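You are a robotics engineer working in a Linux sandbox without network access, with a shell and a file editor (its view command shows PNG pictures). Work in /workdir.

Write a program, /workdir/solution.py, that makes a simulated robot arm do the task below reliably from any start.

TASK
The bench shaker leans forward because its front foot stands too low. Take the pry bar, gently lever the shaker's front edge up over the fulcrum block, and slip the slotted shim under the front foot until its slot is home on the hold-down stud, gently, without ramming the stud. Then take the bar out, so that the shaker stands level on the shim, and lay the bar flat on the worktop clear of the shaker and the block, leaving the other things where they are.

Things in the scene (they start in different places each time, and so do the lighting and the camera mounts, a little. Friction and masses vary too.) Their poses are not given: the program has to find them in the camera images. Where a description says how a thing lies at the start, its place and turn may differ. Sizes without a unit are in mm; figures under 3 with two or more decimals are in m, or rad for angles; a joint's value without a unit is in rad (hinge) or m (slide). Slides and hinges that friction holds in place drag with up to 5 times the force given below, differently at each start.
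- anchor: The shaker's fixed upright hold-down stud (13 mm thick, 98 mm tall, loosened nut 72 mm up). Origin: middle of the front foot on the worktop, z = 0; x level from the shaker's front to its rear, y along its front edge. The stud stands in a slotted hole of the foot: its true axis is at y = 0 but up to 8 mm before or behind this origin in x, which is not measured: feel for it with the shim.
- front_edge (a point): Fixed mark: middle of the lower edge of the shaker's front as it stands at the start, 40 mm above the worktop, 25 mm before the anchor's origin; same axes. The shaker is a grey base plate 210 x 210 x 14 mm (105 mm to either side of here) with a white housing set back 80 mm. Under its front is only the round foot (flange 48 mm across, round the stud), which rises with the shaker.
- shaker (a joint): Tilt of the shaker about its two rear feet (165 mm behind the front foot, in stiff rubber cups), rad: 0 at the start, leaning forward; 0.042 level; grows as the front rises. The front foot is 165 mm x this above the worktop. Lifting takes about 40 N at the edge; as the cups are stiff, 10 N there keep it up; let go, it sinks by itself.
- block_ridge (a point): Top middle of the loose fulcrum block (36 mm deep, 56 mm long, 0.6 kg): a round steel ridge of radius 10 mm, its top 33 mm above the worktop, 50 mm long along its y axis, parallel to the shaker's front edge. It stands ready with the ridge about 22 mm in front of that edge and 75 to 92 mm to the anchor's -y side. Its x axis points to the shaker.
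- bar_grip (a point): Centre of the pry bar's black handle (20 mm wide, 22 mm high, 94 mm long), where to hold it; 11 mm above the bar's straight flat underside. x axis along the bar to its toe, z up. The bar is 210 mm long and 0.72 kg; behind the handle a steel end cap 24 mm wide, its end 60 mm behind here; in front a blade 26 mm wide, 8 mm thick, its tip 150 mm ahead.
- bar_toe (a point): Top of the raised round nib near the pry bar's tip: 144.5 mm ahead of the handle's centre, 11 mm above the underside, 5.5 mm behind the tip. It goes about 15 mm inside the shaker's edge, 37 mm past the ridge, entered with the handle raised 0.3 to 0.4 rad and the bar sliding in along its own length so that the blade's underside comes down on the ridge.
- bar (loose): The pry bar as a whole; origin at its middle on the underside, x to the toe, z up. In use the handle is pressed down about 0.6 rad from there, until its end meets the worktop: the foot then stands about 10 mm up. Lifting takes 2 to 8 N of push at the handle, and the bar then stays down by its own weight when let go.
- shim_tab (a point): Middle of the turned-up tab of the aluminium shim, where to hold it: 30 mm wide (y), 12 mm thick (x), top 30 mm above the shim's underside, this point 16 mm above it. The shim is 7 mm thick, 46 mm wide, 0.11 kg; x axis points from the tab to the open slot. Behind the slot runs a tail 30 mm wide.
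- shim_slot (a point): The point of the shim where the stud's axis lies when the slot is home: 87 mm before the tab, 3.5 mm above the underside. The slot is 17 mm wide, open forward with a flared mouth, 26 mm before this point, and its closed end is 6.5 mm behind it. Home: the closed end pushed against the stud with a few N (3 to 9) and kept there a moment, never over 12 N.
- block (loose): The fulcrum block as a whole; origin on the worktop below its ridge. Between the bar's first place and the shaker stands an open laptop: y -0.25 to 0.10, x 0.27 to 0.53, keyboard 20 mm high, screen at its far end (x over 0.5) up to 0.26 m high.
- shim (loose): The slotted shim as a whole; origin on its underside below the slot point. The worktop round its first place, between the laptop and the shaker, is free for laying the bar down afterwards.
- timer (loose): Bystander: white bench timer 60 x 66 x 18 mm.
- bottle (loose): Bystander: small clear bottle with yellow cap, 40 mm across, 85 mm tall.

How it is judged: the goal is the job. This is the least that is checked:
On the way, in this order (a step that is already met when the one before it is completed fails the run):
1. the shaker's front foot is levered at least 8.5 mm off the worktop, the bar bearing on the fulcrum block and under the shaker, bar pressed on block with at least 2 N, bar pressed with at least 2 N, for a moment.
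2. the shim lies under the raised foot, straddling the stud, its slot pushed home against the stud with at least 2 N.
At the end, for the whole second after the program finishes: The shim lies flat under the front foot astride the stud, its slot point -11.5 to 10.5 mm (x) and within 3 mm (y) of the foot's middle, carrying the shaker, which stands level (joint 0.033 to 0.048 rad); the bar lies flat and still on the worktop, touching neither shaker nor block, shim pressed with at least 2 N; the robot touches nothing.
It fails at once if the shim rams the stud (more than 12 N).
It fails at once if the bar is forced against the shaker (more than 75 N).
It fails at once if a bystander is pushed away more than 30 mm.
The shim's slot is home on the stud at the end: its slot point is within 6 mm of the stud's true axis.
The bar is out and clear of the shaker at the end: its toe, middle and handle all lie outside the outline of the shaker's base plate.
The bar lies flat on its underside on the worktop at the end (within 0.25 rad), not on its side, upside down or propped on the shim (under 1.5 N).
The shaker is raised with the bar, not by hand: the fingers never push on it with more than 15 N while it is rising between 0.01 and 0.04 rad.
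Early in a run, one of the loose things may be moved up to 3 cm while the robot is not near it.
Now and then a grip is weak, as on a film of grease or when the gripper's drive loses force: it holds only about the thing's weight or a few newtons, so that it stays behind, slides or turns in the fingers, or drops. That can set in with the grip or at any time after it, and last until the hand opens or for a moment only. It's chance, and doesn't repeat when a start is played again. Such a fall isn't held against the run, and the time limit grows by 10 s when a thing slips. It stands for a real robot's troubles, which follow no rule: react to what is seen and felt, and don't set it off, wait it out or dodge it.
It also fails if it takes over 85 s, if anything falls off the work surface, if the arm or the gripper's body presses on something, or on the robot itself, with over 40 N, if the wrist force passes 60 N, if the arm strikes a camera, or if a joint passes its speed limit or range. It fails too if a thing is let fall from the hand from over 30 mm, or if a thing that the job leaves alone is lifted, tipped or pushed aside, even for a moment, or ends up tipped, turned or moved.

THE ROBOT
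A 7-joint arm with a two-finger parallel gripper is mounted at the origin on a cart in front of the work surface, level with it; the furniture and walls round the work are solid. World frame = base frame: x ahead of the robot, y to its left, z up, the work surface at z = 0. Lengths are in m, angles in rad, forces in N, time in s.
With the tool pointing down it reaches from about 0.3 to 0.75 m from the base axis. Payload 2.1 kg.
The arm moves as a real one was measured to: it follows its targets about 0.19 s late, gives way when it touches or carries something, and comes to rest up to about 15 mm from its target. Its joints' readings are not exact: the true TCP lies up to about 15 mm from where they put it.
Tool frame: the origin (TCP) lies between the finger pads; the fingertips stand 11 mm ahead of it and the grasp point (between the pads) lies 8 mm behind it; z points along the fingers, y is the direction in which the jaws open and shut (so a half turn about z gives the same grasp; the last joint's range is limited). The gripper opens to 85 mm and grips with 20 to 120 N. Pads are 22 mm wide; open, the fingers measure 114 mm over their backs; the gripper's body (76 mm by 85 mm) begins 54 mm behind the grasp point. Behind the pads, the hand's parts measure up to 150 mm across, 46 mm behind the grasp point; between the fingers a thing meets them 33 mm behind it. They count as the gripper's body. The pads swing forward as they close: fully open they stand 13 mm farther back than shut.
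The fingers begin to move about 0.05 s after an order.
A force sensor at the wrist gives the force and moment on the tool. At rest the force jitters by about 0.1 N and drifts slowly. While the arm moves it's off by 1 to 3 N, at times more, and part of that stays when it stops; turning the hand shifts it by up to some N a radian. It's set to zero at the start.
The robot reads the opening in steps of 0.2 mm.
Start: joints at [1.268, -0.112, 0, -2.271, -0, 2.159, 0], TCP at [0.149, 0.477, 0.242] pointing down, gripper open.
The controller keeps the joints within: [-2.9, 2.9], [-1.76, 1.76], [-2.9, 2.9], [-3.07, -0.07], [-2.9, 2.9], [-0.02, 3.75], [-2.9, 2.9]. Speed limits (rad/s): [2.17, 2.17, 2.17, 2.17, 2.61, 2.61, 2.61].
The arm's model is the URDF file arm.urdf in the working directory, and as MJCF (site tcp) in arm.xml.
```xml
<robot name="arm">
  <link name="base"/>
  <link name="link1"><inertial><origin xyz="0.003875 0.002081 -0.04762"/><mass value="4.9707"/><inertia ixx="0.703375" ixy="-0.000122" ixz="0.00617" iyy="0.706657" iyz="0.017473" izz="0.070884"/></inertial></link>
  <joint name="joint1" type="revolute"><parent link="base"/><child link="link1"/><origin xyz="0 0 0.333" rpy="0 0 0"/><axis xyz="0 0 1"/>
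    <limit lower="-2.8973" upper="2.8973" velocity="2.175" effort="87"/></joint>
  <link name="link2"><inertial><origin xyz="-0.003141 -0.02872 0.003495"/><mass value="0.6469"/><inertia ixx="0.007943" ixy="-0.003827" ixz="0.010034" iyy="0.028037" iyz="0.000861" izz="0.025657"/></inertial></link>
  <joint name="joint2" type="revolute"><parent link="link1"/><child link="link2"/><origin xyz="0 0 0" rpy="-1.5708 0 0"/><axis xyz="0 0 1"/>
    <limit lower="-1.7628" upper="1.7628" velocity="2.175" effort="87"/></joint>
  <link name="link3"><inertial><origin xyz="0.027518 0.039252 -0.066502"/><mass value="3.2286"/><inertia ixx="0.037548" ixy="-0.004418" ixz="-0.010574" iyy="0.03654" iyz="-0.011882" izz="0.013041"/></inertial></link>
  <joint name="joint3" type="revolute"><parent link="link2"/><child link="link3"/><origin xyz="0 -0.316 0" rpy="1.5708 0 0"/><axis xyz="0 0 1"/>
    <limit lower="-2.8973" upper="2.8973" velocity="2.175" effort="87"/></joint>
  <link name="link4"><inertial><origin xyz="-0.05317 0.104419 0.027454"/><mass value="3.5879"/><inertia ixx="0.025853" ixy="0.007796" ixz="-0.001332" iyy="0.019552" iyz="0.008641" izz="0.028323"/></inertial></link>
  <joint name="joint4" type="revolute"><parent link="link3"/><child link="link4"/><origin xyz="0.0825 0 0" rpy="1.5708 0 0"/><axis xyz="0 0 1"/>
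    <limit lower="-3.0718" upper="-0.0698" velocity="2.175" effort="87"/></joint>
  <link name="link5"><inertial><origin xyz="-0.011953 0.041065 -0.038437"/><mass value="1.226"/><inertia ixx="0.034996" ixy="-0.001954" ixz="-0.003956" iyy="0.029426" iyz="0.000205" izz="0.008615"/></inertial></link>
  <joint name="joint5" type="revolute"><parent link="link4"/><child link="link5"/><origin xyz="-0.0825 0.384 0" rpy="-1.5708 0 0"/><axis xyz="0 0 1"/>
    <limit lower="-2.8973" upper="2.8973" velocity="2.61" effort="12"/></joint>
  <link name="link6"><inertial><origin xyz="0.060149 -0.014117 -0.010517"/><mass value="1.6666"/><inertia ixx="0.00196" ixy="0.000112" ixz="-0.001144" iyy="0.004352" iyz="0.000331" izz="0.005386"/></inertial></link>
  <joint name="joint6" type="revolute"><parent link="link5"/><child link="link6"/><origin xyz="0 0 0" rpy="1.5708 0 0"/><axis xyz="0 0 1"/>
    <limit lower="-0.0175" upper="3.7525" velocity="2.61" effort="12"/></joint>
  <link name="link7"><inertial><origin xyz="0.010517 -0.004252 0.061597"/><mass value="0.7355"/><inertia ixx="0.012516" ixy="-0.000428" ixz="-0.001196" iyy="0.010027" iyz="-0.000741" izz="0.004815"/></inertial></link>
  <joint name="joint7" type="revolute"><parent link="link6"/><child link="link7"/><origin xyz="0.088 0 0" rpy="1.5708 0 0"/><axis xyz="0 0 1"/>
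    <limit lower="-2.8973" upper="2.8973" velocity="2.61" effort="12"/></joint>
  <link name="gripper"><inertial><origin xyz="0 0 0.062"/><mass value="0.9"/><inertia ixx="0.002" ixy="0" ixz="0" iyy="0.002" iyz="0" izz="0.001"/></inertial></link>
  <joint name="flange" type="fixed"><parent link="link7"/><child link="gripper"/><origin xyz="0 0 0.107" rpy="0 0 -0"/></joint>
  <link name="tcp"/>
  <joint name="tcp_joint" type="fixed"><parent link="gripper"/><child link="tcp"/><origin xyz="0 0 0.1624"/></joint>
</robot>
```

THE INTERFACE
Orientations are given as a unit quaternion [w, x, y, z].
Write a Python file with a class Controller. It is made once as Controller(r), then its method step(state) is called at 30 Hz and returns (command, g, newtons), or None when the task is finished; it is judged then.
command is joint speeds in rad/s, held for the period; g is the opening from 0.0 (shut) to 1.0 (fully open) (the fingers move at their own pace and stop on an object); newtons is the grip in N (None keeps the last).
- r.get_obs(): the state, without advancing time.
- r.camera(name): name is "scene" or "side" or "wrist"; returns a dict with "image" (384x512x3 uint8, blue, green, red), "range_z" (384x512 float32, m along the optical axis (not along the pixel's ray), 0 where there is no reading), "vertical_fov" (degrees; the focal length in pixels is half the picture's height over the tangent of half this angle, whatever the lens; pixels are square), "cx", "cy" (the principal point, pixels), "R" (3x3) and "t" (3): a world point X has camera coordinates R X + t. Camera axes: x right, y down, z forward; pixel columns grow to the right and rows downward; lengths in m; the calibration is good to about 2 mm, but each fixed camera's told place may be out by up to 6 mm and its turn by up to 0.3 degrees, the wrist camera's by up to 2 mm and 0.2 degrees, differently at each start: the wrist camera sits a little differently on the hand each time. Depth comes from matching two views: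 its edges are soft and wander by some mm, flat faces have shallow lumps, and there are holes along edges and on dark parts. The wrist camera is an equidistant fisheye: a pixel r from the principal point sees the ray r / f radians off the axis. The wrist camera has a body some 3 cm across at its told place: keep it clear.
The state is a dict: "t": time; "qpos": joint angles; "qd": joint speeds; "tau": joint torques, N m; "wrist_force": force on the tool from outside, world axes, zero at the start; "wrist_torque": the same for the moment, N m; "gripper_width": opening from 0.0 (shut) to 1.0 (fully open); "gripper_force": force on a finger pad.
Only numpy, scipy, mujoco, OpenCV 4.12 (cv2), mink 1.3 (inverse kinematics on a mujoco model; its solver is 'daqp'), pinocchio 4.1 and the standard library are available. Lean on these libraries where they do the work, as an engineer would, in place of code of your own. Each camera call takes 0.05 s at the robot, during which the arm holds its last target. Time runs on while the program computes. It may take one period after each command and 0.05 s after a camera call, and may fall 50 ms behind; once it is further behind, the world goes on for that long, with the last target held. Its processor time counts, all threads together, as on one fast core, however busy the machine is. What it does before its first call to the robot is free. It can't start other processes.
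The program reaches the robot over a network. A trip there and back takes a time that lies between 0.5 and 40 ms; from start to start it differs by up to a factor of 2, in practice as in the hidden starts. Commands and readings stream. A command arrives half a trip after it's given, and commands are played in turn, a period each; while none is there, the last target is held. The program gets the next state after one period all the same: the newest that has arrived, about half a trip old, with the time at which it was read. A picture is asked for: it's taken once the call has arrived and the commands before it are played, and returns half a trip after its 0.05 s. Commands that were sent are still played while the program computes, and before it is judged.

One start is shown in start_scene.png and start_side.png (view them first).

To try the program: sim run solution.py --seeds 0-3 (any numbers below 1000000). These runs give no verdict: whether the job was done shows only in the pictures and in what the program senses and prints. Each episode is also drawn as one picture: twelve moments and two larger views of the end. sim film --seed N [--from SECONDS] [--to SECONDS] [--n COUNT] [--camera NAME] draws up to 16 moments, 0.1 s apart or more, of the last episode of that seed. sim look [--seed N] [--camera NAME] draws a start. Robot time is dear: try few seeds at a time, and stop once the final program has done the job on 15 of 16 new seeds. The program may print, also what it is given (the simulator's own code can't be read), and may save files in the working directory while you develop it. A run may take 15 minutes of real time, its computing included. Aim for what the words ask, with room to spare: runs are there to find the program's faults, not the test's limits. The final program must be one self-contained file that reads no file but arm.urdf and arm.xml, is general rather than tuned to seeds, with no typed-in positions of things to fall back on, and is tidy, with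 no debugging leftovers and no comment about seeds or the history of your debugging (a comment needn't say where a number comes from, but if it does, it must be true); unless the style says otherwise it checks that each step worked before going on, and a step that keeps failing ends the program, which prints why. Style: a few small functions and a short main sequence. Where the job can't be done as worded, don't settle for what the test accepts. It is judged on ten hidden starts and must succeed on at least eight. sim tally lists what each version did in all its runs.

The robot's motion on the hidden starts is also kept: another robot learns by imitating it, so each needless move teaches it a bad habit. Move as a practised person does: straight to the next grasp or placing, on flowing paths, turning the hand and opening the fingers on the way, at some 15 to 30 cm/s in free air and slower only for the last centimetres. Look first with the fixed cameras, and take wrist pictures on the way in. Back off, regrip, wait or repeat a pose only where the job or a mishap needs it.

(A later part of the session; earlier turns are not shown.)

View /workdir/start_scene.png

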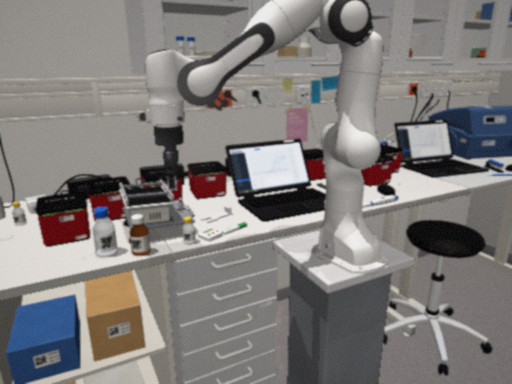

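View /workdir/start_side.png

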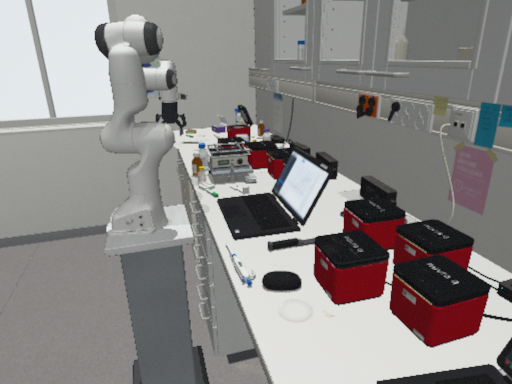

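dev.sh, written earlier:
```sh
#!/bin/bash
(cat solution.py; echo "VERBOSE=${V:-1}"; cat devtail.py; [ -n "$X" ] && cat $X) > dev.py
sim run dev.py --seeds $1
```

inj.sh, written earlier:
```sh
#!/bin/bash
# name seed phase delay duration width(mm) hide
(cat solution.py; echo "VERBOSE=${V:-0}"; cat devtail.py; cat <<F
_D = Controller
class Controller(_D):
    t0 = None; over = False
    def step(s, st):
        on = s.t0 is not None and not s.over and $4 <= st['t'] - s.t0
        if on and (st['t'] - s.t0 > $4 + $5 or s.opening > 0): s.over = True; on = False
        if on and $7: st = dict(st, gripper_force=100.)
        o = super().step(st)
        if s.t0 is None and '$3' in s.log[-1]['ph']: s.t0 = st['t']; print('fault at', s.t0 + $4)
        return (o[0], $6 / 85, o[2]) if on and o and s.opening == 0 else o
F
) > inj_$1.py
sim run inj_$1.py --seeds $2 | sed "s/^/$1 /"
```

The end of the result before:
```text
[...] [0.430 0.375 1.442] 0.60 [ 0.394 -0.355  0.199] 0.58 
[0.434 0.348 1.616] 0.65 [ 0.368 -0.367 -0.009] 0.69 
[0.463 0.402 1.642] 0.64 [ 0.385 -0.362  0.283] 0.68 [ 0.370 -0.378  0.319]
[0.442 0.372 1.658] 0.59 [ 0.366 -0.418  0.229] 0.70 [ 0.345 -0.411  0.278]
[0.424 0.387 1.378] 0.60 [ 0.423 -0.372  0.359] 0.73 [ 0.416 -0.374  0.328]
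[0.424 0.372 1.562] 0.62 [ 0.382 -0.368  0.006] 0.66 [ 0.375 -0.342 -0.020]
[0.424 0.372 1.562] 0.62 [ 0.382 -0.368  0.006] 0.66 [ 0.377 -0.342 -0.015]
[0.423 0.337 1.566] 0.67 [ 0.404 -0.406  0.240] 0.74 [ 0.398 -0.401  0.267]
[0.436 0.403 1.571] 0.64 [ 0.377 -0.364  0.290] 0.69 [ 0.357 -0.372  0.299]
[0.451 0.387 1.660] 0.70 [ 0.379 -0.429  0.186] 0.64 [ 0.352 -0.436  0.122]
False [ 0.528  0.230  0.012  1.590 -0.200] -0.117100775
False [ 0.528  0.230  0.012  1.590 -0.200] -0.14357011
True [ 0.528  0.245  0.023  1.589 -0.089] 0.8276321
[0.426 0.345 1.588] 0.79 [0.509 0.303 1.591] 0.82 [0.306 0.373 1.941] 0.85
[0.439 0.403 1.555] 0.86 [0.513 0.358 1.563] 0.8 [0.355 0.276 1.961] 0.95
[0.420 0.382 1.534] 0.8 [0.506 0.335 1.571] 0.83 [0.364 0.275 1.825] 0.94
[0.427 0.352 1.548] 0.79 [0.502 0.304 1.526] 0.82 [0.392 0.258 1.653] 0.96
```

```bash
cd /workdir && cat -n solution.py
```

```bash
cd /workdir && cat dev.sh devtail.py inj.sh tall.py; ls; sim tally
```

```text
     1	"""Lever the bench shaker up with the pry bar, shim its front foot, and lay the bar down.
     2	
     3	Poses are 4x4 matrices with x forward and z up; a positive pitch points x downwards. The hand's frame sits at the
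     4	TCP with x towards the wrist camera. Steps of the job are generators that yield once per control period.
     5	"""
     6	from collections import deque
     7	from contextlib import suppress
     8	from dataclasses import dataclass
     9	from itertools import pairwise
    10	
    11	import cv2
    12	import mink
    13	import mujoco
    14	import numpy as np
    15	from numpy.linalg import inv, norm
    16	from scipy.spatial.transform import Rotation
    17	
    18	DT = 1 / 30
    19	FAST, SLOW = 0.26, 0.08             # m/s in free air and over the last centimetres
    20	TRIES = 4
    21	UP = np.array([0.0, 0.0, 1.0])
    22	LAPTOP_LOW, LAPTOP_HIGH = np.array([0.27, -0.25]), np.array([0.53, 0.10])
    23	JAW_TRAVEL = 0.085
    24	BAR_WEIGHT = 0.72 * 9.81
    25	BAR_END, BAR_TIP, BAR_NIB = -0.060, 0.150, 0.1445
    26	TAB = 0.087                         # from the shim's tab to its slot point
    27	MOUTH, ASTRIDE = -0.042, -0.018     # the slot point past the stud when lined up, and when the stud is in the slot
    28	RIDGE_AXIS, RIDGE_RADIUS = 0.023, 0.010
    29	EDGE = -0.025                       # the shaker's front edge in the anchor's frame
    30	PLATE_TOP, PLATE_SLOPE, STUD_TOP, REAR_FEET = 0.055, 0.042, 0.098, 0.165
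    31	ENTRY_PITCH, EXIT_PITCH = 0.40, 0.30
    32	GRIP, HOME_FORCE, SLIDING_PRESSURE = 100.0, 5.5, 1.5    # N
    33	
    34	
    35	class Mishap(Exception):
    36	    """A step went wrong and may be tried again."""
    37	
    38	
    39	class Failure(Exception):
    40	    """The job cannot go on."""
    41	
    42	
    43	# ---------------------------------------------------------------- geometry
    44	
    45	def frame(x=0.0, y=0.0, z=0.0, yaw=0.0, pitch=0.0):
    46	    cy, sy, cp, sp = np.cos(yaw), np.sin(yaw), np.cos(pitch), np.sin(pitch)
    47	    return np.array([[cy * cp, -sy, cy * sp, x], [sy * cp, cy, sy * sp, y], [-sp, 0, cp, z], [0, 0, 0, 1]])
    48	
    49	
    50	def rigid(rotation, translation):
    51	    pose = np.eye(4)
    52	    pose[:3, :3], pose[:3, 3] = rotation, translation
    53	    return pose
    54	
    55	
    56	def coords(pose):
    57	    """x, y, z, yaw and pitch of a pose."""
    58	    return np.r_[pose[:3, 3], np.arctan2(pose[1, 0], pose[0, 0]), -np.arcsin(pose[2, 0])]
    59	
    60	
    61	def hand_coords(pose):
    62	    """As coords, with the yaw on the turn that the last joint can reach."""
    63	    c = coords(pose)
    64	    bearing = np.arctan2(c[1], c[0])
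    65	    c[3] = bearing + (c[3] - bearing) % (2 * np.pi)
    66	    return c
    67	
    68	
    69	def transform(pose, points):
    70	    return np.asarray(points) @ pose[:3, :3].T + pose[:3, 3]
    71	
    72	
    73	def laptop_distance(points):
    74	    xy = points[..., :2]
    75	    return norm(xy - np.clip(xy, LAPTOP_LOW, LAPTOP_HIGH), axis=-1)
    76	
    77	
    78	def headings(middle, half_range):
    79	    return middle + np.arange(-half_range, half_range, 0.13)
    80	
    81	
    82	def on_ridge(block, tip, pitch, above=0.0):
    83	    """The bar's pose with its tip this far past the ridge and its underside this far above it."""
    84	    return block @ frame(z=RIDGE_AXIS, pitch=pitch) @ frame(x=tip - BAR_TIP, z=RIDGE_RADIUS + above)
    85	
    86	
    87	# ---------------------------------------------------------------- vision
    88	
    89	def outline(faces, slope=0.0, band=0.004, count=600):
    90	    """Sample a thing's top faces (x0, x1, y0, y1, z) as rows x, y, z, weight.
    91	
    92	    The weight is positive on a face and negative in the free air just beside it.
    93	    """
    94	    rng = np.random.default_rng(0)
    95	    x0, x1, y0, y1, height = np.array(faces).T
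    96	    x = rng.uniform(x0.min() - band, x1.max() + band, (20000, 1))
    97	    y = rng.uniform(y0.min() - band, y1.max() + band, (20000, 1))
    98	    inside = np.minimum(np.minimum(x - x0, x1 - x), np.minimum(y - y0, y1 - y))
    99	    samples = []
   100	    for z in np.unique(height):
   101	        inset = inside[:, height == z].max(1)
   102	        covered = (inside[:, height > z] > -0.002).any(1)
   103	        keep = ~covered & (inset > -band) & ((inset < band) | (rng.random(len(x)) < 0.25))
   104	        samples.append(np.c_[x, y, z + slope * x, np.minimum(inset / band, 1)][keep])
   105	    return rng.permutation(np.vstack(samples))[:count].astype(np.float32)
   106	
   107	
   108	@dataclass
   109	class Thing:
   110	    name: str
   111	    samples: np.ndarray
   112	    mark: tuple                     # a point on a top face by which it is searched for
   113	    grasp: np.ndarray = None        # the hand's pose on it
   114	    width: float = 0.0              # between the pads
   115	    black: bool = False             # whether the mark's face is
   116	    pose: np.ndarray = None         # where it was last known to be
   117	
   118	
   119	def make_things():
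   120	    """Origins: the bar's under its handle, the shim's under its slot point, the shaker's at the anchor."""
   121	    bar = outline([(BAR_END, -0.047, -0.012, 0.012, 0.025), (-0.047, 0.047, -0.010, 0.010, 0.022),
   122	                   (0.047, 0.062, -0.012, 0.012, 0.014), (0.050, BAR_TIP, -0.013, 0.013, 0.008)])
   123	    shim = outline([(-0.093, -0.081, -0.015, 0.015, 0.030), (-0.090, -0.0065, -0.015, 0.015, 0.007),
   124	                    (-0.022, -0.0065, -0.023, 0.023, 0.007), (-0.022, 0.024, -0.023, -0.0085, 0.007),
   125	                    (-0.022, 0.024, 0.0085, 0.023, 0.007)])
   126	    block = outline([(-0.018, 0.018, -0.028, 0.028, 0.025), (-0.007, 0.007, -0.025, 0.025, 0.032)])
   127	    shaker = outline([(EDGE, EDGE + 0.080, -0.105, 0.105, PLATE_TOP)], PLATE_SLOPE)
   128	    return (Thing("bar", bar, (0, 0, 0.022), frame(x=0.018, z=0.014), 0.020, black=True),
   129	            Thing("shim", shim, (-TAB, 0, 0.030), frame(x=-TAB, z=0.016), 0.030),
   130	            Thing("block", block, (0, 0, 0.032)), Thing("shaker", shaker, (0, 0.03, PLATE_TOP)))
   131	
   132	
   133	class View:
   134	    """One depth picture. `blur` is how far off a surface's height may read in it."""
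   135	
   136	    def __init__(self, robot, camera):
   137	        shot = robot.camera(camera)
   138	        self.joints, self.depth, self.fisheye = robot.get_obs()["qpos"], shot["range_z"], camera == "wrist"
   139	        self.blur = 0.002 if self.fisheye else 0.005
   140	        self.focal = float(len(self.depth) / 2 / np.tan(np.radians(shot["vertical_fov"]) / 2))
   141	        self.centre = float(shot["cx"]), float(shot["cy"])
   142	        self.told = inv(rigid(shot["R"], shot["t"]))
   143	        stride = 3 if self.fisheye else 1
   144	        rows, cols = np.nonzero(self.depth[::stride, ::stride] > 0)
   145	        rows, cols = rows * stride, cols * stride
   146	        rays = (np.c_[cols, rows] - self.centre) / self.focal
   147	        if self.fisheye:
   148	            angle = norm(rays, axis=1, keepdims=True) + 1e-9
   149	            rays *= np.tan(angle) / angle
   150	        self.local = np.c_[rays, np.ones(len(rays))] * self.depth[rows, cols, None]
   151	        self.pixels, self.grey = (rows, cols), cv2.cvtColor(shot["image"], cv2.COLOR_BGR2GRAY)
   152	        spread = cv2.morphologyEx(self.depth, cv2.MORPH_GRADIENT, np.ones((3, 3), np.uint8))
   153	        self.smooth = spread[rows, cols] < 0.03 * self.depth[rows, cols]
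   154	        self.place(self.told)
   155	
   156	    def place(self, pose):
   157	        self.pose, self.points = pose, transform(pose, self.local)
   158	
   159	    def within(self, radius, point):
   160	        return norm(self.points[:, :2] - point[:2], axis=1) < radius
   161	
   162	    def dark(self):
   163	        """Which pixels are much darker than the worktop."""
   164	        return self.grey < 0.65 * np.median(self.grey[self.pixels][self.worktop()[0]])
   165	
   166	    def narrow(self):
   167	        """Which points lie on something slender that stands well above its surroundings."""
   168	        return cv2.morphologyEx(self.depth, cv2.MORPH_BLACKHAT, np.ones((61, 61), np.uint8))[self.pixels] > 0.015
   169	
   170	    def worktop(self):
   171	        """Indices of points on the bare worktop, and the plane z = a x + b y + c through them."""
   172	        points = self.points
   173	        near = (np.abs(points[:, 2]) < 0.03) & (laptop_distance(points) > 0.02) & (norm(points[:, :2], axis=1) < 0.8)
   174	        index = np.flatnonzero(near)[::5]
   175	        if len(index) < 100:
   176	            raise Failure("the worktop is not in view")
   177	        basis, z = np.c_[points[index, :2], np.ones(len(index))], points[index, 2]
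   178	        plane = np.r_[0, 0, np.median(z)]
   179	        for gate in (4, 2.5, 1.5, 1):
   180	            keep = np.abs(z - basis @ plane) < gate * self.blur
   181	            plane = np.linalg.lstsq(basis[keep], z[keep], rcond=None)[0]
   182	        return index[keep], plane
   183	
   184	    def level(self):
   185	        """Correct the camera's pose so that the worktop comes out at z = 0."""
   186	        shear = np.eye(4)
   187	        shear[2, [0, 1, 3]] = -self.worktop()[1]
   188	        self.place(shear @ self.pose)
   189	
   190	    def gaps(self, samples, poses):
   191	        """How far below each sample, for each candidate pose, the seen surface lies; nan where nothing is seen."""
   192	        turn = rigid(np.eye(3), 0)[None].repeat(len(poses), 0)
   193	        turn[:, :3, :3], turn[:, :3, 3] = Rotation.from_euler("ZY", poses[:, 3:]).as_matrix(), poses[:, :3]
   194	        rows = np.concatenate([(inv(self.pose) @ turn)[:, :3], turn[:, 2:3]], axis=1).astype(np.float32)
   195	        x, y, z, height = (rows[..., :3] @ samples[:, :3].T + rows[..., 3:]).transpose(1, 0, 2)
   196	        radius = np.sqrt(x * x + y * y) + 1e-9
   197	        scale = self.focal * (np.arctan2(radius, z) / radius if self.fisheye else 1 / z)
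   198	        seen = cv2.remap(self.depth, x * scale + self.centre[0], y * scale + self.centre[1], cv2.INTER_NEAREST)
   199	        return np.where(seen > 0, (seen / z - 1) * (float(self.pose[2, 3]) - height), np.nan)
   200	
   201	    def evidence(self, samples, poses, blur):
   202	        """For each candidate pose and sample: +1 if a surface is seen there, -1 if free air is, 0 if it is hidden.
   203	
   204	        A top face cannot lie just beneath the seen surface, so that counts against the pose too.
   205	        """
   206	        gap = np.nan_to_num(self.gaps(samples, poses), nan=-1.0)
   207	        hit = np.exp(-0.5 * np.minimum(np.abs(gap) / float(blur), 5) ** 2)
   208	        return hit - (1 - hit) * (gap > np.where(samples[:, 3] > 0, -0.022, 0))
   209	
   210	    def score(self, samples, poses, blur):
   211	        return self.evidence(samples, poses, blur) @ samples[:, 3]
   212	
   213	    def agreement(self, samples, pose):
   214	        """The share, from -1 to 1, of the seen samples that fit the pose; low if too few of them are seen."""
   215	        evidence, weight = self.evidence(samples, coords(pose)[None], self.blur)[0], samples[:, 3]
   216	        return evidence @ weight / max(np.abs(evidence * weight).sum(), 0.3 * np.abs(weight).sum())
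   217	
   218	
   219	def refine(view, thing, guess, spread, least=0.6):
   220	    """Cross-entropy search about a guess (spread in x, y, z, yaw, pitch), with sweeps along the thing's length."""
   221	    rng = np.random.default_rng(0)
   222	    mean, cov = coords(guess), np.diag(np.square(spread))
   223	    for stage, blur in enumerate(view.blur * np.geomspace(2, 1, 10)):
   224	        poses = rng.multivariate_normal(mean, cov, 70, check_valid="ignore")
   225	        poses[0] = mean
   226	        best = poses[np.argsort(view.score(thing.samples, poses, blur))[-12:]]
   227	        cov = 0.3 * cov + 0.7 * (best - mean).T @ (best - mean) / len(best)
   228	        mean = best.mean(0)
   229	        if stage in (3, 6):
   230	            poses = mean + np.outer(np.linspace(-0.025, 0.025, 51), np.r_[frame(*mean)[:3, 0], 0, 0])
   231	            mean = poses[np.argmax(view.score(thing.samples, poses, blur))]
   232	    if view.agreement(thing.samples, frame(*mean)) < least:
   233	        raise Mishap(f"the {thing.name} is not seen where it should be")
   234	    return frame(*mean)
   235	
   236	
   237	def search(view, thing, marks, yaws, pitches=(0.0,)):
   238	    """Try the thing's mark on each of the given points at each heading, and return the best pose found."""
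   239	    if not len(marks):
   240	        raise Mishap(f"the {thing.name} is not in view")
   241	    marks = marks[np.unique(np.round(marks / (3 * view.blur)), axis=0, return_index=True)[1]]
   242	    marks = np.random.default_rng(0).permutation(marks)[:600]
   243	    angles = np.array([(yaw, pitch) for yaw in yaws for pitch in pitches])
   244	    offsets = Rotation.from_euler("ZY", angles).apply(thing.mark)
   245	    poses = np.c_[(marks[:, None] - offsets).reshape(-1, 3), np.tile(angles, (len(marks), 1))]
   246	    scores = []
   247	    for start in range(0, len(poses), 3000):
   248	        scores.append(view.score(thing.samples[:120], poses[start:start + 3000], 2 * view.blur))
   249	        yield
   250	    poses = poses[np.argsort(np.concatenate(scores))[-200:]]
   251	    return frame(*poses[np.argmax(view.score(thing.samples, poses, 2 * view.blur))])
   252	
   253	
   254	def find_flat(view, thing, where, yaws, least=0.45):
   255	    """Find a thing that stands on the worktop, its mark among the view's points picked by `where`."""
   256	    marks = view.points[where & (np.abs(view.points[:, 2] - thing.mark[2]) < 1.5 * view.blur)]
   257	    marks[:, 2] = thing.mark[2]
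   258	    guess = yield from search(view, thing, marks, yaws)
   259	    thing.pose = refine(view, thing, guess, [3 * view.blur, 3 * view.blur, 0, 0.06, 0], least)
   260	
   261	
   262	def find_anywhere(view, thing):
   263	    """Find a loose thing round its last known place, be it flat, propped up or on top of something."""
   264	    try:
   265	        thing.pose = refine(view, thing, thing.pose, [0.005, 0.005, 0.002, 0.04, 0.03], 0.8)
   266	    except Mishap:
   267	        z = view.points[:, 2]
   268	        near = view.smooth & view.within(0.2, transform(thing.pose, thing.mark)) & (z > 0.017) & (z < 0.08)
   269	        marks = view.points[near & view.narrow() & (view.dark()[view.pixels] if thing.black else True)]
   270	        guess = yield from search(view, thing, marks, headings(0, np.pi), (-0.18, -0.06, 0.0, 0.1))
   271	        thing.pose = refine(view, thing, guess, [0.006, 0.006, 0.003, 0.06, 0.05], 0.78)
   272	
   273	
   274	def find_stud(view, anchor):
   275	    """The anchor's frame moved onto the stud's axis, going by the stud's top."""
< truncated lines 276-702 >
..., its tip clear of the screen, and look at the block on arrival."""
   703	        arm, lane = self.arm, LAPTOP_HIGH[0] - 0.065
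   704	        x, y, z, yaw = self.lift_bar()
   705	        if y < LAPTOP_HIGH[1]:
   706	            self.plan_tip(min(x, lane), max(y, LAPTOP_LOW[1] - 0.04), max(z, 0.048), max(yaw, 0.8), FAST)
   707	            self.plan_tip(lane, LAPTOP_HIGH[1] + 0.05, 0.055, 1.45, FAST)
   708	        if self.stud is None:
   709	            yield from self.map_site()
   710	        viewpoint = self.fulcrum @ frame(-0.128, 0.022, 0.105, pitch=-0.13)
   711	        arm.plan(viewpoint, FAST)
   712	        arm.plan(self.before_ridge(), 0.12, turn_rate=0.8)
   713	        yield from self.run(lambda: self.near(viewpoint, 0.16), self.check_grip)
   714	        yield from self.run(lambda: self.near(viewpoint, 0.015))
   715	        view = self.look()
   716	        self.check_hold(view)
   717	        yield
   718	        yield from self.find_block(view)
   719	
   720	    def before_ridge(self):
   721	        return on_ridge(self.fulcrum, -0.002, ENTRY_PITCH, 0.014) @ self.hold
   722	
   723	    def enter_toe(self):
   724	        """Set the blade's tip on the ridge, handle raised, and slide it in."""
   725	        landing = on_ridge(self.fulcrum, 0.009, ENTRY_PITCH) @ self.hold
   726	        self.arm.path.clear()
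   727	        self.arm.plan(self.before_ridge(), 0.12, turn_rate=0.8)
   728	        self.arm.plan(landing, 0.03)
   729	        yield from self.run(lambda: not self.arm.path)
   730	        yield from self.slide_toe_in()
   731	
   732	    def slide_toe_in(self):
   733	        """Slide the bar along its length, lightly pressed on the ridge, until its nib is under the shaker."""
   734	        arm, seated = self.arm, on_ridge(self.fulcrum, self.depth(), ENTRY_PITCH)
   735	        along, normal = seated[:3, 0], seated[:3, 2]
   736	        arm.plan(seated @ self.hold, 0.035)
   737	        yield from self.wait(0.15)
   738	        free = arm.force(4)
   739	        arm.soft, arm.push = [normal], BAR_WEIGHT * UP - 2.5 * normal
   740	        if (yield from self.run(lambda: (free - arm.force()) @ along > 7)):
   741	            raise Mishap("the toe met something on its way in")
   742	        self.check_hold(self.look())
   743	        if abs(self.past_ridge() - self.depth()) > 0.005:
   744	            raise Mishap("the toe is not seated")
   745	
   746	    def rocked(self, turn):
   747	        """The bar's pose once turned this much about the ridge, half rolling and half sliding."""
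   748	        axis = self.fulcrum @ frame(z=RIDGE_AXIS)
   749	        return axis @ frame(pitch=turn) @ inv(axis) @ self.bar.pose @ frame(x=-0.5 * RIDGE_RADIUS * turn)
   750	
   751	    def rock_bar(self, pitch, until=lambda: False, watch=lambda: None):
   752	        """Turn the bar about the ridge to the given pitch, taking up the load that the wrist feels."""
   753	        arm = self.arm
   754	        for turn in np.linspace(0, pitch - coords(self.bar.pose)[4], 7)[1:]:
   755	            arm.plan(self.rocked(turn) @ self.hold, 0.06, turn_rate=0.4)
   756	
   757	        def bear_load():
   758	            arm.push = np.clip(-0.8 * self.load()[2], -14, 8) * UP
   759	            watch()
   760	        arm.soft = []
   761	        yield from self.run(until, bear_load)
   762	
   763	    def grounded_pitch(self):
   764	        """The pitch at which the bar, turned about the ridge, has its end on the worktop."""
   765	        turns = np.linspace(-0.8, 0.2, 30)
   766	        heights = [transform(self.rocked(turn), (BAR_END, 0, 0))[2] for turn in turns]
   767	        return coords(self.bar.pose)[4] + np.interp(0, heights, turns)
   768	
   769	    def press_handle(self):
   770	        """Press the handle down until its end meets the worktop."""
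   771	        yield from self.rock_bar(self.grounded_pitch() - 0.03, lambda: self.load()[2] > 24, self.check_grip)
   772	
   773	    def withdraw_toe(self):
   774	        """Let the shaker down on the shim and draw the bar out along its length."""
   775	        arm = self.arm
   776	        raised = self.rocked(EXIT_PITCH - coords(self.bar.pose)[4])
   777	        inside = self.past_ridge()
   778	        yield from self.rock_bar(EXIT_PITCH, lambda: not arm.path, self.check_grip)
   779	        arm.push = BAR_WEIGHT * UP
   780	        arm.plan(raised @ frame(x=-0.008, z=0.002) @ self.hold, 0.05)
   781	        arm.plan(raised @ frame(x=-inside - 0.015, z=0.006) @ self.hold, 0.1)
   782	
   783	    def lower_bar(self, place):
   784	        """Swing the bar round its end, keeping that off the laptop's screen, and set it down in its place."""
   785	        arm, end = self.arm, inv(self.hold) @ frame(x=BAR_END)
   786	        over = frame(z=0.052) @ place @ self.hold
   787	        start, goal = hand_coords(arm.planned() @ end), hand_coords(over @ end)
   788	        via = start + 0.6 * (goal - start)
   789	        via[0] = min(via[0], start[0])
   790	        arm.plan(frame(*via) @ inv(end), FAST, 1.4, pivot=end)
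   791	        arm.plan(over, FAST, 1.4, pivot=end)
   792	        arm.plan(frame(z=0.015) @ place @ self.hold, 0.12)
   793	        yield from self.run(lambda: len(arm.path) < 2)
   794	        self.check_hold(self.look())
   795	        arm.plan(frame(z=0.004) @ place @ self.hold, SLOW)
   796	        arm.plan(frame(z=-0.001) @ place @ self.hold, 0.03)
   797	        yield from self.run()
   798	        arm.soft, arm.push = [UP], -UP
   799	        if not (yield from self.wait(1.0, lambda: self.load()[2] > -BAR_WEIGHT / 3)):
   800	            raise Mishap("the worktop does not take the bar's weight")
   801	
   802	    def rest_bar(self):
   803	        """Put the bar down where it is, on the ridge or on whatever lies below, so that it can be let go."""
   804	        arm = self.arm
   805	        if self.past_ridge() > 0:
   806	            arm.halt(arm.hand)
   807	            pitch = 0.13 if self.toe_is_in() else self.grounded_pitch()
   808	            if pitch < coords(self.bar.pose)[4]:
   809	                yield from self.rock_bar(pitch, lambda: self.load()[2] > 2)
   810	            return
   811	        x, y, _, yaw, _ = coords(arm.planned())
   812	        arm.plan(frame(x, y, 0, yaw) @ frame(z=self.bar.grasp[2, 3]), 0.07)
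   813	        yield from self.wait(0.3)
   814	        yield from self.run(lambda: self.load()[2] > 1)
   815	
   816	    # ---- the shim
   817	
   818	    def plan_shim(self, pose, speed, turn_rate):
   819	        x, y, yaw = pose
   820	        self.arm.plan(self.stud @ frame(x, y, 0, yaw) @ self.hold, speed, turn_rate, pivot=inv(self.hold))
   821	
   822	    def line_up_shim(self, via, mouth):
   823	        """Slide the shim over the worktop until its mouth faces the stud."""
   824	        self.arm.soft, self.arm.push = [UP], -SLIDING_PRESSURE * UP
   825	        self.plan_shim(via, 0.1, 0.8)
   826	        self.plan_shim(mouth, 0.07, 0.6)
   827	        self.plan_shim(mouth * (0.93, 0.93, 1), 0.015, 0.6)
   828	        yield from self.run(lambda: not self.arm.path, self.check_grip)
   829	        self.check_hold(self.look())
   830	
   831	    def push_shim_home(self, astride, squared, home):
   832	        """Slide the slot onto the stud until that is felt, then keep it pressed there a moment."""
   833	        arm, forward = self.arm, np.array([np.cos(home[2]), np.sin(home[2]), 0])
   834	        ahead = self.stud[:3, :3] @ forward
   835	        self.plan_shim(astride, 0.025, 0.4)
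   836	        self.plan_shim(squared, 0.025, 0.4)
   837	        self.plan_shim(home - 0.007 * forward, 0.025, 0.4)
   838	        self.plan_shim(home + 0.016 * forward, 0.011, 0.4)
   839	        yield from self.wait(0.2)
   840	        sliding = arm.force(6) @ ahead
   841	
   842	        def resistance():
   843	            return sliding - arm.force() @ ahead
   844	        if not (yield from self.run(lambda: resistance() > 3, self.check_grip)):
   845	            raise Mishap("the stud was not felt")
   846	        arm.halt(arm.reference)
   847	        arm.soft, contact, extra, pressed = [UP, ahead], arm.hand, 0.0, 0
   848	        for _ in range(75):
   849	            extra = np.clip(extra + 3.5 * DT * (HOME_FORCE - resistance()), -3, 7)
   850	            arm.push = extra * ahead - SLIDING_PRESSURE * UP
   851	            pressed += resistance() > HOME_FORCE - 1.5
   852	            if pressed > 18:
   853	                return
   854	            if not self.near(contact, 0.005):
   855	                break
   856	            self.check_grip()
   857	            yield
   858	        raise Mishap("the shim could not be kept against the stud")
   859	
   860	    # ---- grasping and moving
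   861	
   862	    def above(self, thing, height):
   863	        return frame(z=height) @ thing.pose @ thing.grasp
   864	
   865	    def reach_for(self, thing, height):
   866	        """Go over the thing at this height, look at it in passing, and queue the way down to it."""
   867	        arm, viewpoint = self.arm, self.above(thing, height)
   868	        self.opening = (thing.width + 0.02) / JAW_TRAVEL
   869	        arm.path.clear()
   870	        arm.plan(viewpoint, FAST)
   871	        arm.plan(self.above(thing, 0.6 * height), 0.1)
   872	        first = self.stud is None
   873	        yield from self.run(lambda: self.near(viewpoint, 0.13 if first else 0.02))
   874	        view = self.look(learn=first)
   875	        yield
   876	        yield from find_anywhere(view, thing)
   877	        grasp = thing.pose @ thing.grasp
   878	        arm.path.clear()
   879	        arm.plan(grasp @ frame(z=0.03), 0.18)
   880	        arm.plan(grasp, SLOW)
   881	
   882	    def grasp(self, thing):
   883	        """Finish the way down to the thing and close the fingers on it."""
   884	        arm, grasp = self.arm, thing.pose @ thing.grasp
   885	        yield from self.run()
   886	        if not (yield from self.wait(0.4, lambda: self.near(grasp, 0.0025))) and not self.near(grasp, 0.005):
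   887	            raise Mishap(f"the hand did not get down to the {thing.name}")
   888	        self.unloaded, self.opening = arm.force(3), 0.0
   889	        yield from self.wait(0.8, lambda: self.state["gripper_force"] > 0.8 * GRIP)
   890	        self.held, self.hold = thing, thing.grasp
   891	        if abs(self.width() - thing.width) > 0.006:
   892	            raise Mishap(f"the fingers did not close on the {thing.name}")
   893	        self.check_grip()
   894	        self.check_hold(self.look(learn=self.stud is None))
   895	
   896	    def release(self):
   897	        arm, width = self.arm, max(self.width(), 0.018)
   898	        arm.halt(arm.hand)
   899	        arm.soft, arm.push, arm.trim, self.held = [], np.zeros(3), np.zeros(7), None
   900	        yield from self.wait(0.15)
   901	        self.opening = min((width + 0.022) / JAW_TRAVEL, 1.0)
   902	        yield from self.wait(0.6, lambda: self.width() > width + 0.010)
   903	
   904	    def rise(self, height):
   905	        """Lift the open hand straight up until it is nearly at this height."""
   906	        top = frame(z=max(height - self.arm.hand[2, 3], 0)) @ self.arm.hand
   907	        self.arm.plan(top, 0.18)
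   908	        yield from self.run(lambda: self.near(top, 0.02))
   909	
   910	    def recover(self):
   911	        """Stop, put down what is still in the hand, and lift the open hand clear."""
   912	        arm = self.arm
   913	        arm.path.clear()
   914	        if norm(arm.force()) > 20:
   915	            arm.halt(arm.hand)
   916	            yield from self.wait(0.4)
   917	        if self.held is self.bar:
   918	            with suppress(Mishap):
   919	                yield from self.rest_bar()
   920	            arm.halt(arm.reference)
   921	            yield from self.wait(0.15)
   922	        if self.opening == 0:
   923	            arm.push = np.zeros(3)
   924	            yield from self.wait(0.4, arm.arrived)
   925	            yield from self.release()
   926	        with suppress(Mishap):
   927	            yield from self.rise(0.08)
   928	
   929	    def check_hold(self, view):
   930	        """Measure how the held thing sits in the fingers."""
   931	        thing = self.held
   932	        thing.pose = refine(view, thing, view.hand @ inv(self.hold), [0.003, 0.003, 0.003, 0.015, 0.03])
   933	        self.hold = inv(thing.pose) @ view.hand
   934	        moved = coords(inv(thing.grasp) @ self.hold)
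   935	        if norm(moved[:3]) > 0.014 or norm(moved[3:]) > 0.15:
   936	            raise Mishap(f"the {thing.name} has shifted in the fingers")
   937	
   938	    def check_grip(self):
   939	        if self.state["gripper_force"] < 0.3 * GRIP:
   940	            raise Mishap("the grip is weak")
   941	
   942	    def check_hand(self):
   943	        """Watch for a collision and for the loss of the held thing, and keep track of where that is."""
   944	        thing = self.held
   945	        if thing and self.width() < thing.width - 0.007:
   946	            self.held, self.arm.push = None, np.zeros(3)
   947	            if thing is self.bar and self.past_ridge() < 0:
   948	                x, y, _, yaw, _ = coords(thing.pose)
   949	                thing.pose = frame(x, y, 0, yaw)
   950	            raise Mishap(f"the {thing.name} slipped out of the fingers")
   951	        if thing:
   952	            thing.pose = self.arm.hand @ inv(self.hold)
   953	        if norm(self.arm.force()) > 32:
   954	            raise Mishap("the hand met something")
   955	
   956	    def load(self):
   957	        """The force on the hand, over what it was before the last grasp."""
   958	        return self.arm.force(3) - self.unloaded
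   959	
   960	    def look(self, learn=False):
   961	        view = View(self.robot, "wrist")
   962	        self.calibration.correct(view)
   963	        if learn:
   964	            self.calibration.learn(view)
   965	            self.calibration.correct(view)
   966	        return view
   967	
   968	    def width(self):
   969	        return self.state["gripper_width"] * JAW_TRAVEL
   970	
   971	    def near(self, pose, distance):
   972	        return norm(self.arm.hand[:3, 3] - pose[:3, 3]) < distance
   973	
   974	    def run(self, until=lambda: False, watch=lambda: None):
   975	        """Let the planned moves play to their end or until the condition holds; returns whether it held."""
   976	        while not until():
   977	            if self.arm.arrived():
   978	                return False
   979	            self.check_hand()
   980	            watch()
   981	            yield
   982	        return True
   983	
   984	    def wait(self, seconds, until=lambda: False):
   985	        for _ in range(round(seconds / DT)):
   986	            if until():
   987	                return True
   988	            yield
   989	        return False
```

```text
#!/bin/bash
(cat solution.py; echo "VERBOSE=${V:-1}"; cat devtail.py; [ -n "$X" ] && cat $X) > dev.py
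sim run dev.py --seeds $1


import pickle, time, traceback
np.set_printoptions(precision=4, suppress=True, linewidth=200)
_refine = refine
_now = [0]
def refine(view, thing, guess, spread, least=.6):
    p = _refine(view, thing, guess, spread, -9)
    sc = view.agreement(thing.samples, p)
    extra = coords(inv(p) @ view.hand) if hasattr(view, 'hand') and norm((inv(p) @ view.hand - (thing.grasp if thing.grasp is not None else 0))[:3, 3]) < .03 else ''
    if VERBOSE: print('  %.2f %s %s %.2f %s' % (_now[0], thing.name, coords(p), sc, extra))
    if sc < least: raise Mishap(f"the {thing.name} is not seen where it should be ({sc:.2f})")
    return p
_sr, _rp = shim_route, resting_place
def shim_route(o, st):
    r = yield from _sr(o, st); legs = np.concatenate([np.linspace(a, b, 12) for a, b in pairwise([st] + r)])
    print('  route', st, r[0], r[1], r[-1][2], 'room %.4f' % room(distance_map(o[o[:, 2] < .04]), np.r_[SHIM_PLAN, FINGERS_PLAN - (TAB, 0, 0)], legs).min()); return r
def resting_place(o, g):
    r = _rp(o, g); print('  place', r, 'room %.4f' % room(distance_map(o), np.r_[BAR_PLAN, transform(g, FINGERS_PLAN)], r[None])[0]); return r
class _Rob:
    def __init__(s, r): s.r = r; s.pics = []
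    def get_obs(s): return s.r.get_obs()
    def camera(s, n):
        c = s.r.camera(n); s.pics.append(dict(c, obs=s.r.get_obs(), name=n)); return c
_C = Controller
class Controller(_C):
    def __init__(s, r):
        s.log = []; super().__init__(_Rob(r))
    def step(s, st):
        _now[0] = st['t']; t0 = time.process_time()
        try: o = super().step(st)
        except Exception: print(traceback.format_exc()); o = None
        g, names = s.job, []
        while g is not None and getattr(g, 'gi_frame', None): names.append(g.gi_code.co_name); g = g.gi_yieldfrom
        a = s.arm
        s.log.append(dict(st, ph='/'.join(names[2:]), hand=a.hand, ref=getattr(a, 'reference', a.hand), push=a.pushing.copy(), cpu=time.process_time() - t0, cmd=o, hold=s.hold))
        if o is None:
            fn = '/workdir/d/run_%d.pkl' % int(time.time() * 1000); print(fn, 'cal', (s.calibration.values * 1000).round(1))
            if getattr(s, 'stud', None) is not None: print('stud', coords(s.stud), 'gap', getattr(s, 'gap', 0))
            pickle.dump((s.log, s.robot.pics, {k: getattr(s, k, None) for k in ('stud', 'fulcrum', 'clutter')}), open(fn, 'wb'))
        return o
#!/bin/bash
# name seed phase delay duration width(mm) hide
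(cat solution.py; echo "VERBOSE=${V:-0}"; cat devtail.py; cat <<F
_D = Controller
class Controller(_D):
    t0 = None; over = False
    def step(s, st):
        on = s.t0 is not None and not s.over and $4 <= st['t'] - s.t0
        if on and (st['t'] - s.t0 > $4 + $5 or s.opening > 0): s.over = True; on = False
        if on and $7: st = dict(st, gripper_force=100.)
        o = super().step(st)
        if s.t0 is None and '$3' in s.log[-1]['ph']: s.t0 = st['t']; print('fault at', s.t0 + $4)
        return (o[0], $6 / 85, o[2]) if on and o and s.opening == 0 else o
F
) > inj_$1.py
sim run inj_$1.py --seeds $2 | sed "s/^/$1 /"
from tlag import *
np.set_printoptions(precision=3)
def load(k):
    log,pics,x=pickle.load(open(glob.glob('d/run*%s*'%k)[0],'rb'));c=Calibration(arm,View(R(pics[0]),'wrist'))
    for i in(0,2,3,4): v=View(R(pics[i]),'wrist');c.correct(v);c.learn(v)
    def view(t):
        v=View(R(min(pics,key=lambda p:abs(p['obs']['t']-t))),'wrist');c.correct(v);return v
    return view,x
if __name__=='__main__':
  view,x=load('672445')
  for t in(19.1,19.4,22.7):
    v=view(t);bar.pose=frame(.528,.23,.012,1.59,-.2);print(run(find_anywhere(v,bar)),coords(bar.pose),v.agreement(bar.samples,bar.pose))
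  for k in('508527','502217','513461','631821'):
    view,x=load(k);v=view(2);o=[]
    for th in(shaker,block,shim):
        run(find_flat(v,th,v.smooth&v.within(.15,np.array([.43,.3])),headings(1.57,.9),-1));o+=[coords(th.pose)[[0,1,3]],round(v.agreement(th.samples,th.pose),2)]
    print(*o)
A.txt
B.txt
C.txt
D.txt
a.png
arm.urdf
arm.xml
armsim.py
b.png
c.png
cal.py
cap.py
d
dev.py
dev.sh
devtail.py
ex1.py
id.py
inj.sh
inj_A.py
inj_B.py
inj_C.py
inj_D.py
lg.py
looks.txt
pics
prof.py
pv.py
soltune.py
solution.py
start_scene.png
start_side.png
t2.py
tall.py
tba.py
tlag.py
tservo.py
tside.py
tvis.py
v.py
v2.py
v3.py
version 1, cap.py: 12 runs, on seeds 0-3,10-11,13,17,23,33,35,41; peak wrist force 0 N, highest fall 0 mm, largest shift of a thing to be left alone 0 mm
version 2, ex1.py: 3 runs, on seeds 0-2; peak wrist force 2 N, highest fall 0 mm, largest shift of a thing to be left alone 0 mm
version 3, dev.py: 1 runs, on seeds 0; peak wrist force 42 N, highest fall 32 mm, largest shift of a thing to be left alone 0 mm
version 4, dev.py: 1 runs, on seeds 0; peak wrist force 9 N, highest fall 0 mm, largest shift of a thing to be left alone 0 mm
version 5, dev.py: 4 runs, on seeds 1-4; peak wrist force 11 N, highest fall 0 mm, largest shift of a thing to be left alone 0 mm
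version 6, dev.py: 4 runs, on seeds 4,6,28,30; peak wrist force 16 N, highest fall 0 mm, largest shift of a thing to be left alone 20 mm
version 7, dev.py: 4 runs, on seeds 6,11,13,30; peak wrist force 11 N, highest fall 0 mm, largest shift of a thing to be left alone 0 mm
version 8, inj_B.py: 1 runs, on seeds 8; peak wrist force 9 N, highest fall 29 mm, largest shift of a thing to be left alone 0 mm
version 9, inj_D.py: 1 runs, on seeds 10; peak wrist force 10 N, highest fall 25 mm, largest shift of a thing to be left alone 0 mm
version 10, inj_A.py: 1 runs, on seeds 7; peak wrist force 27 N, highest fall 13 mm, largest shift of a thing to be left alone 0 mm
version 11, inj_C.py: 1 runs, on seeds 9; peak wrist force 23 N, highest fall 0 mm, largest shift of a thing to be left alone 0 mm
The program as it stands hasn't run.
```

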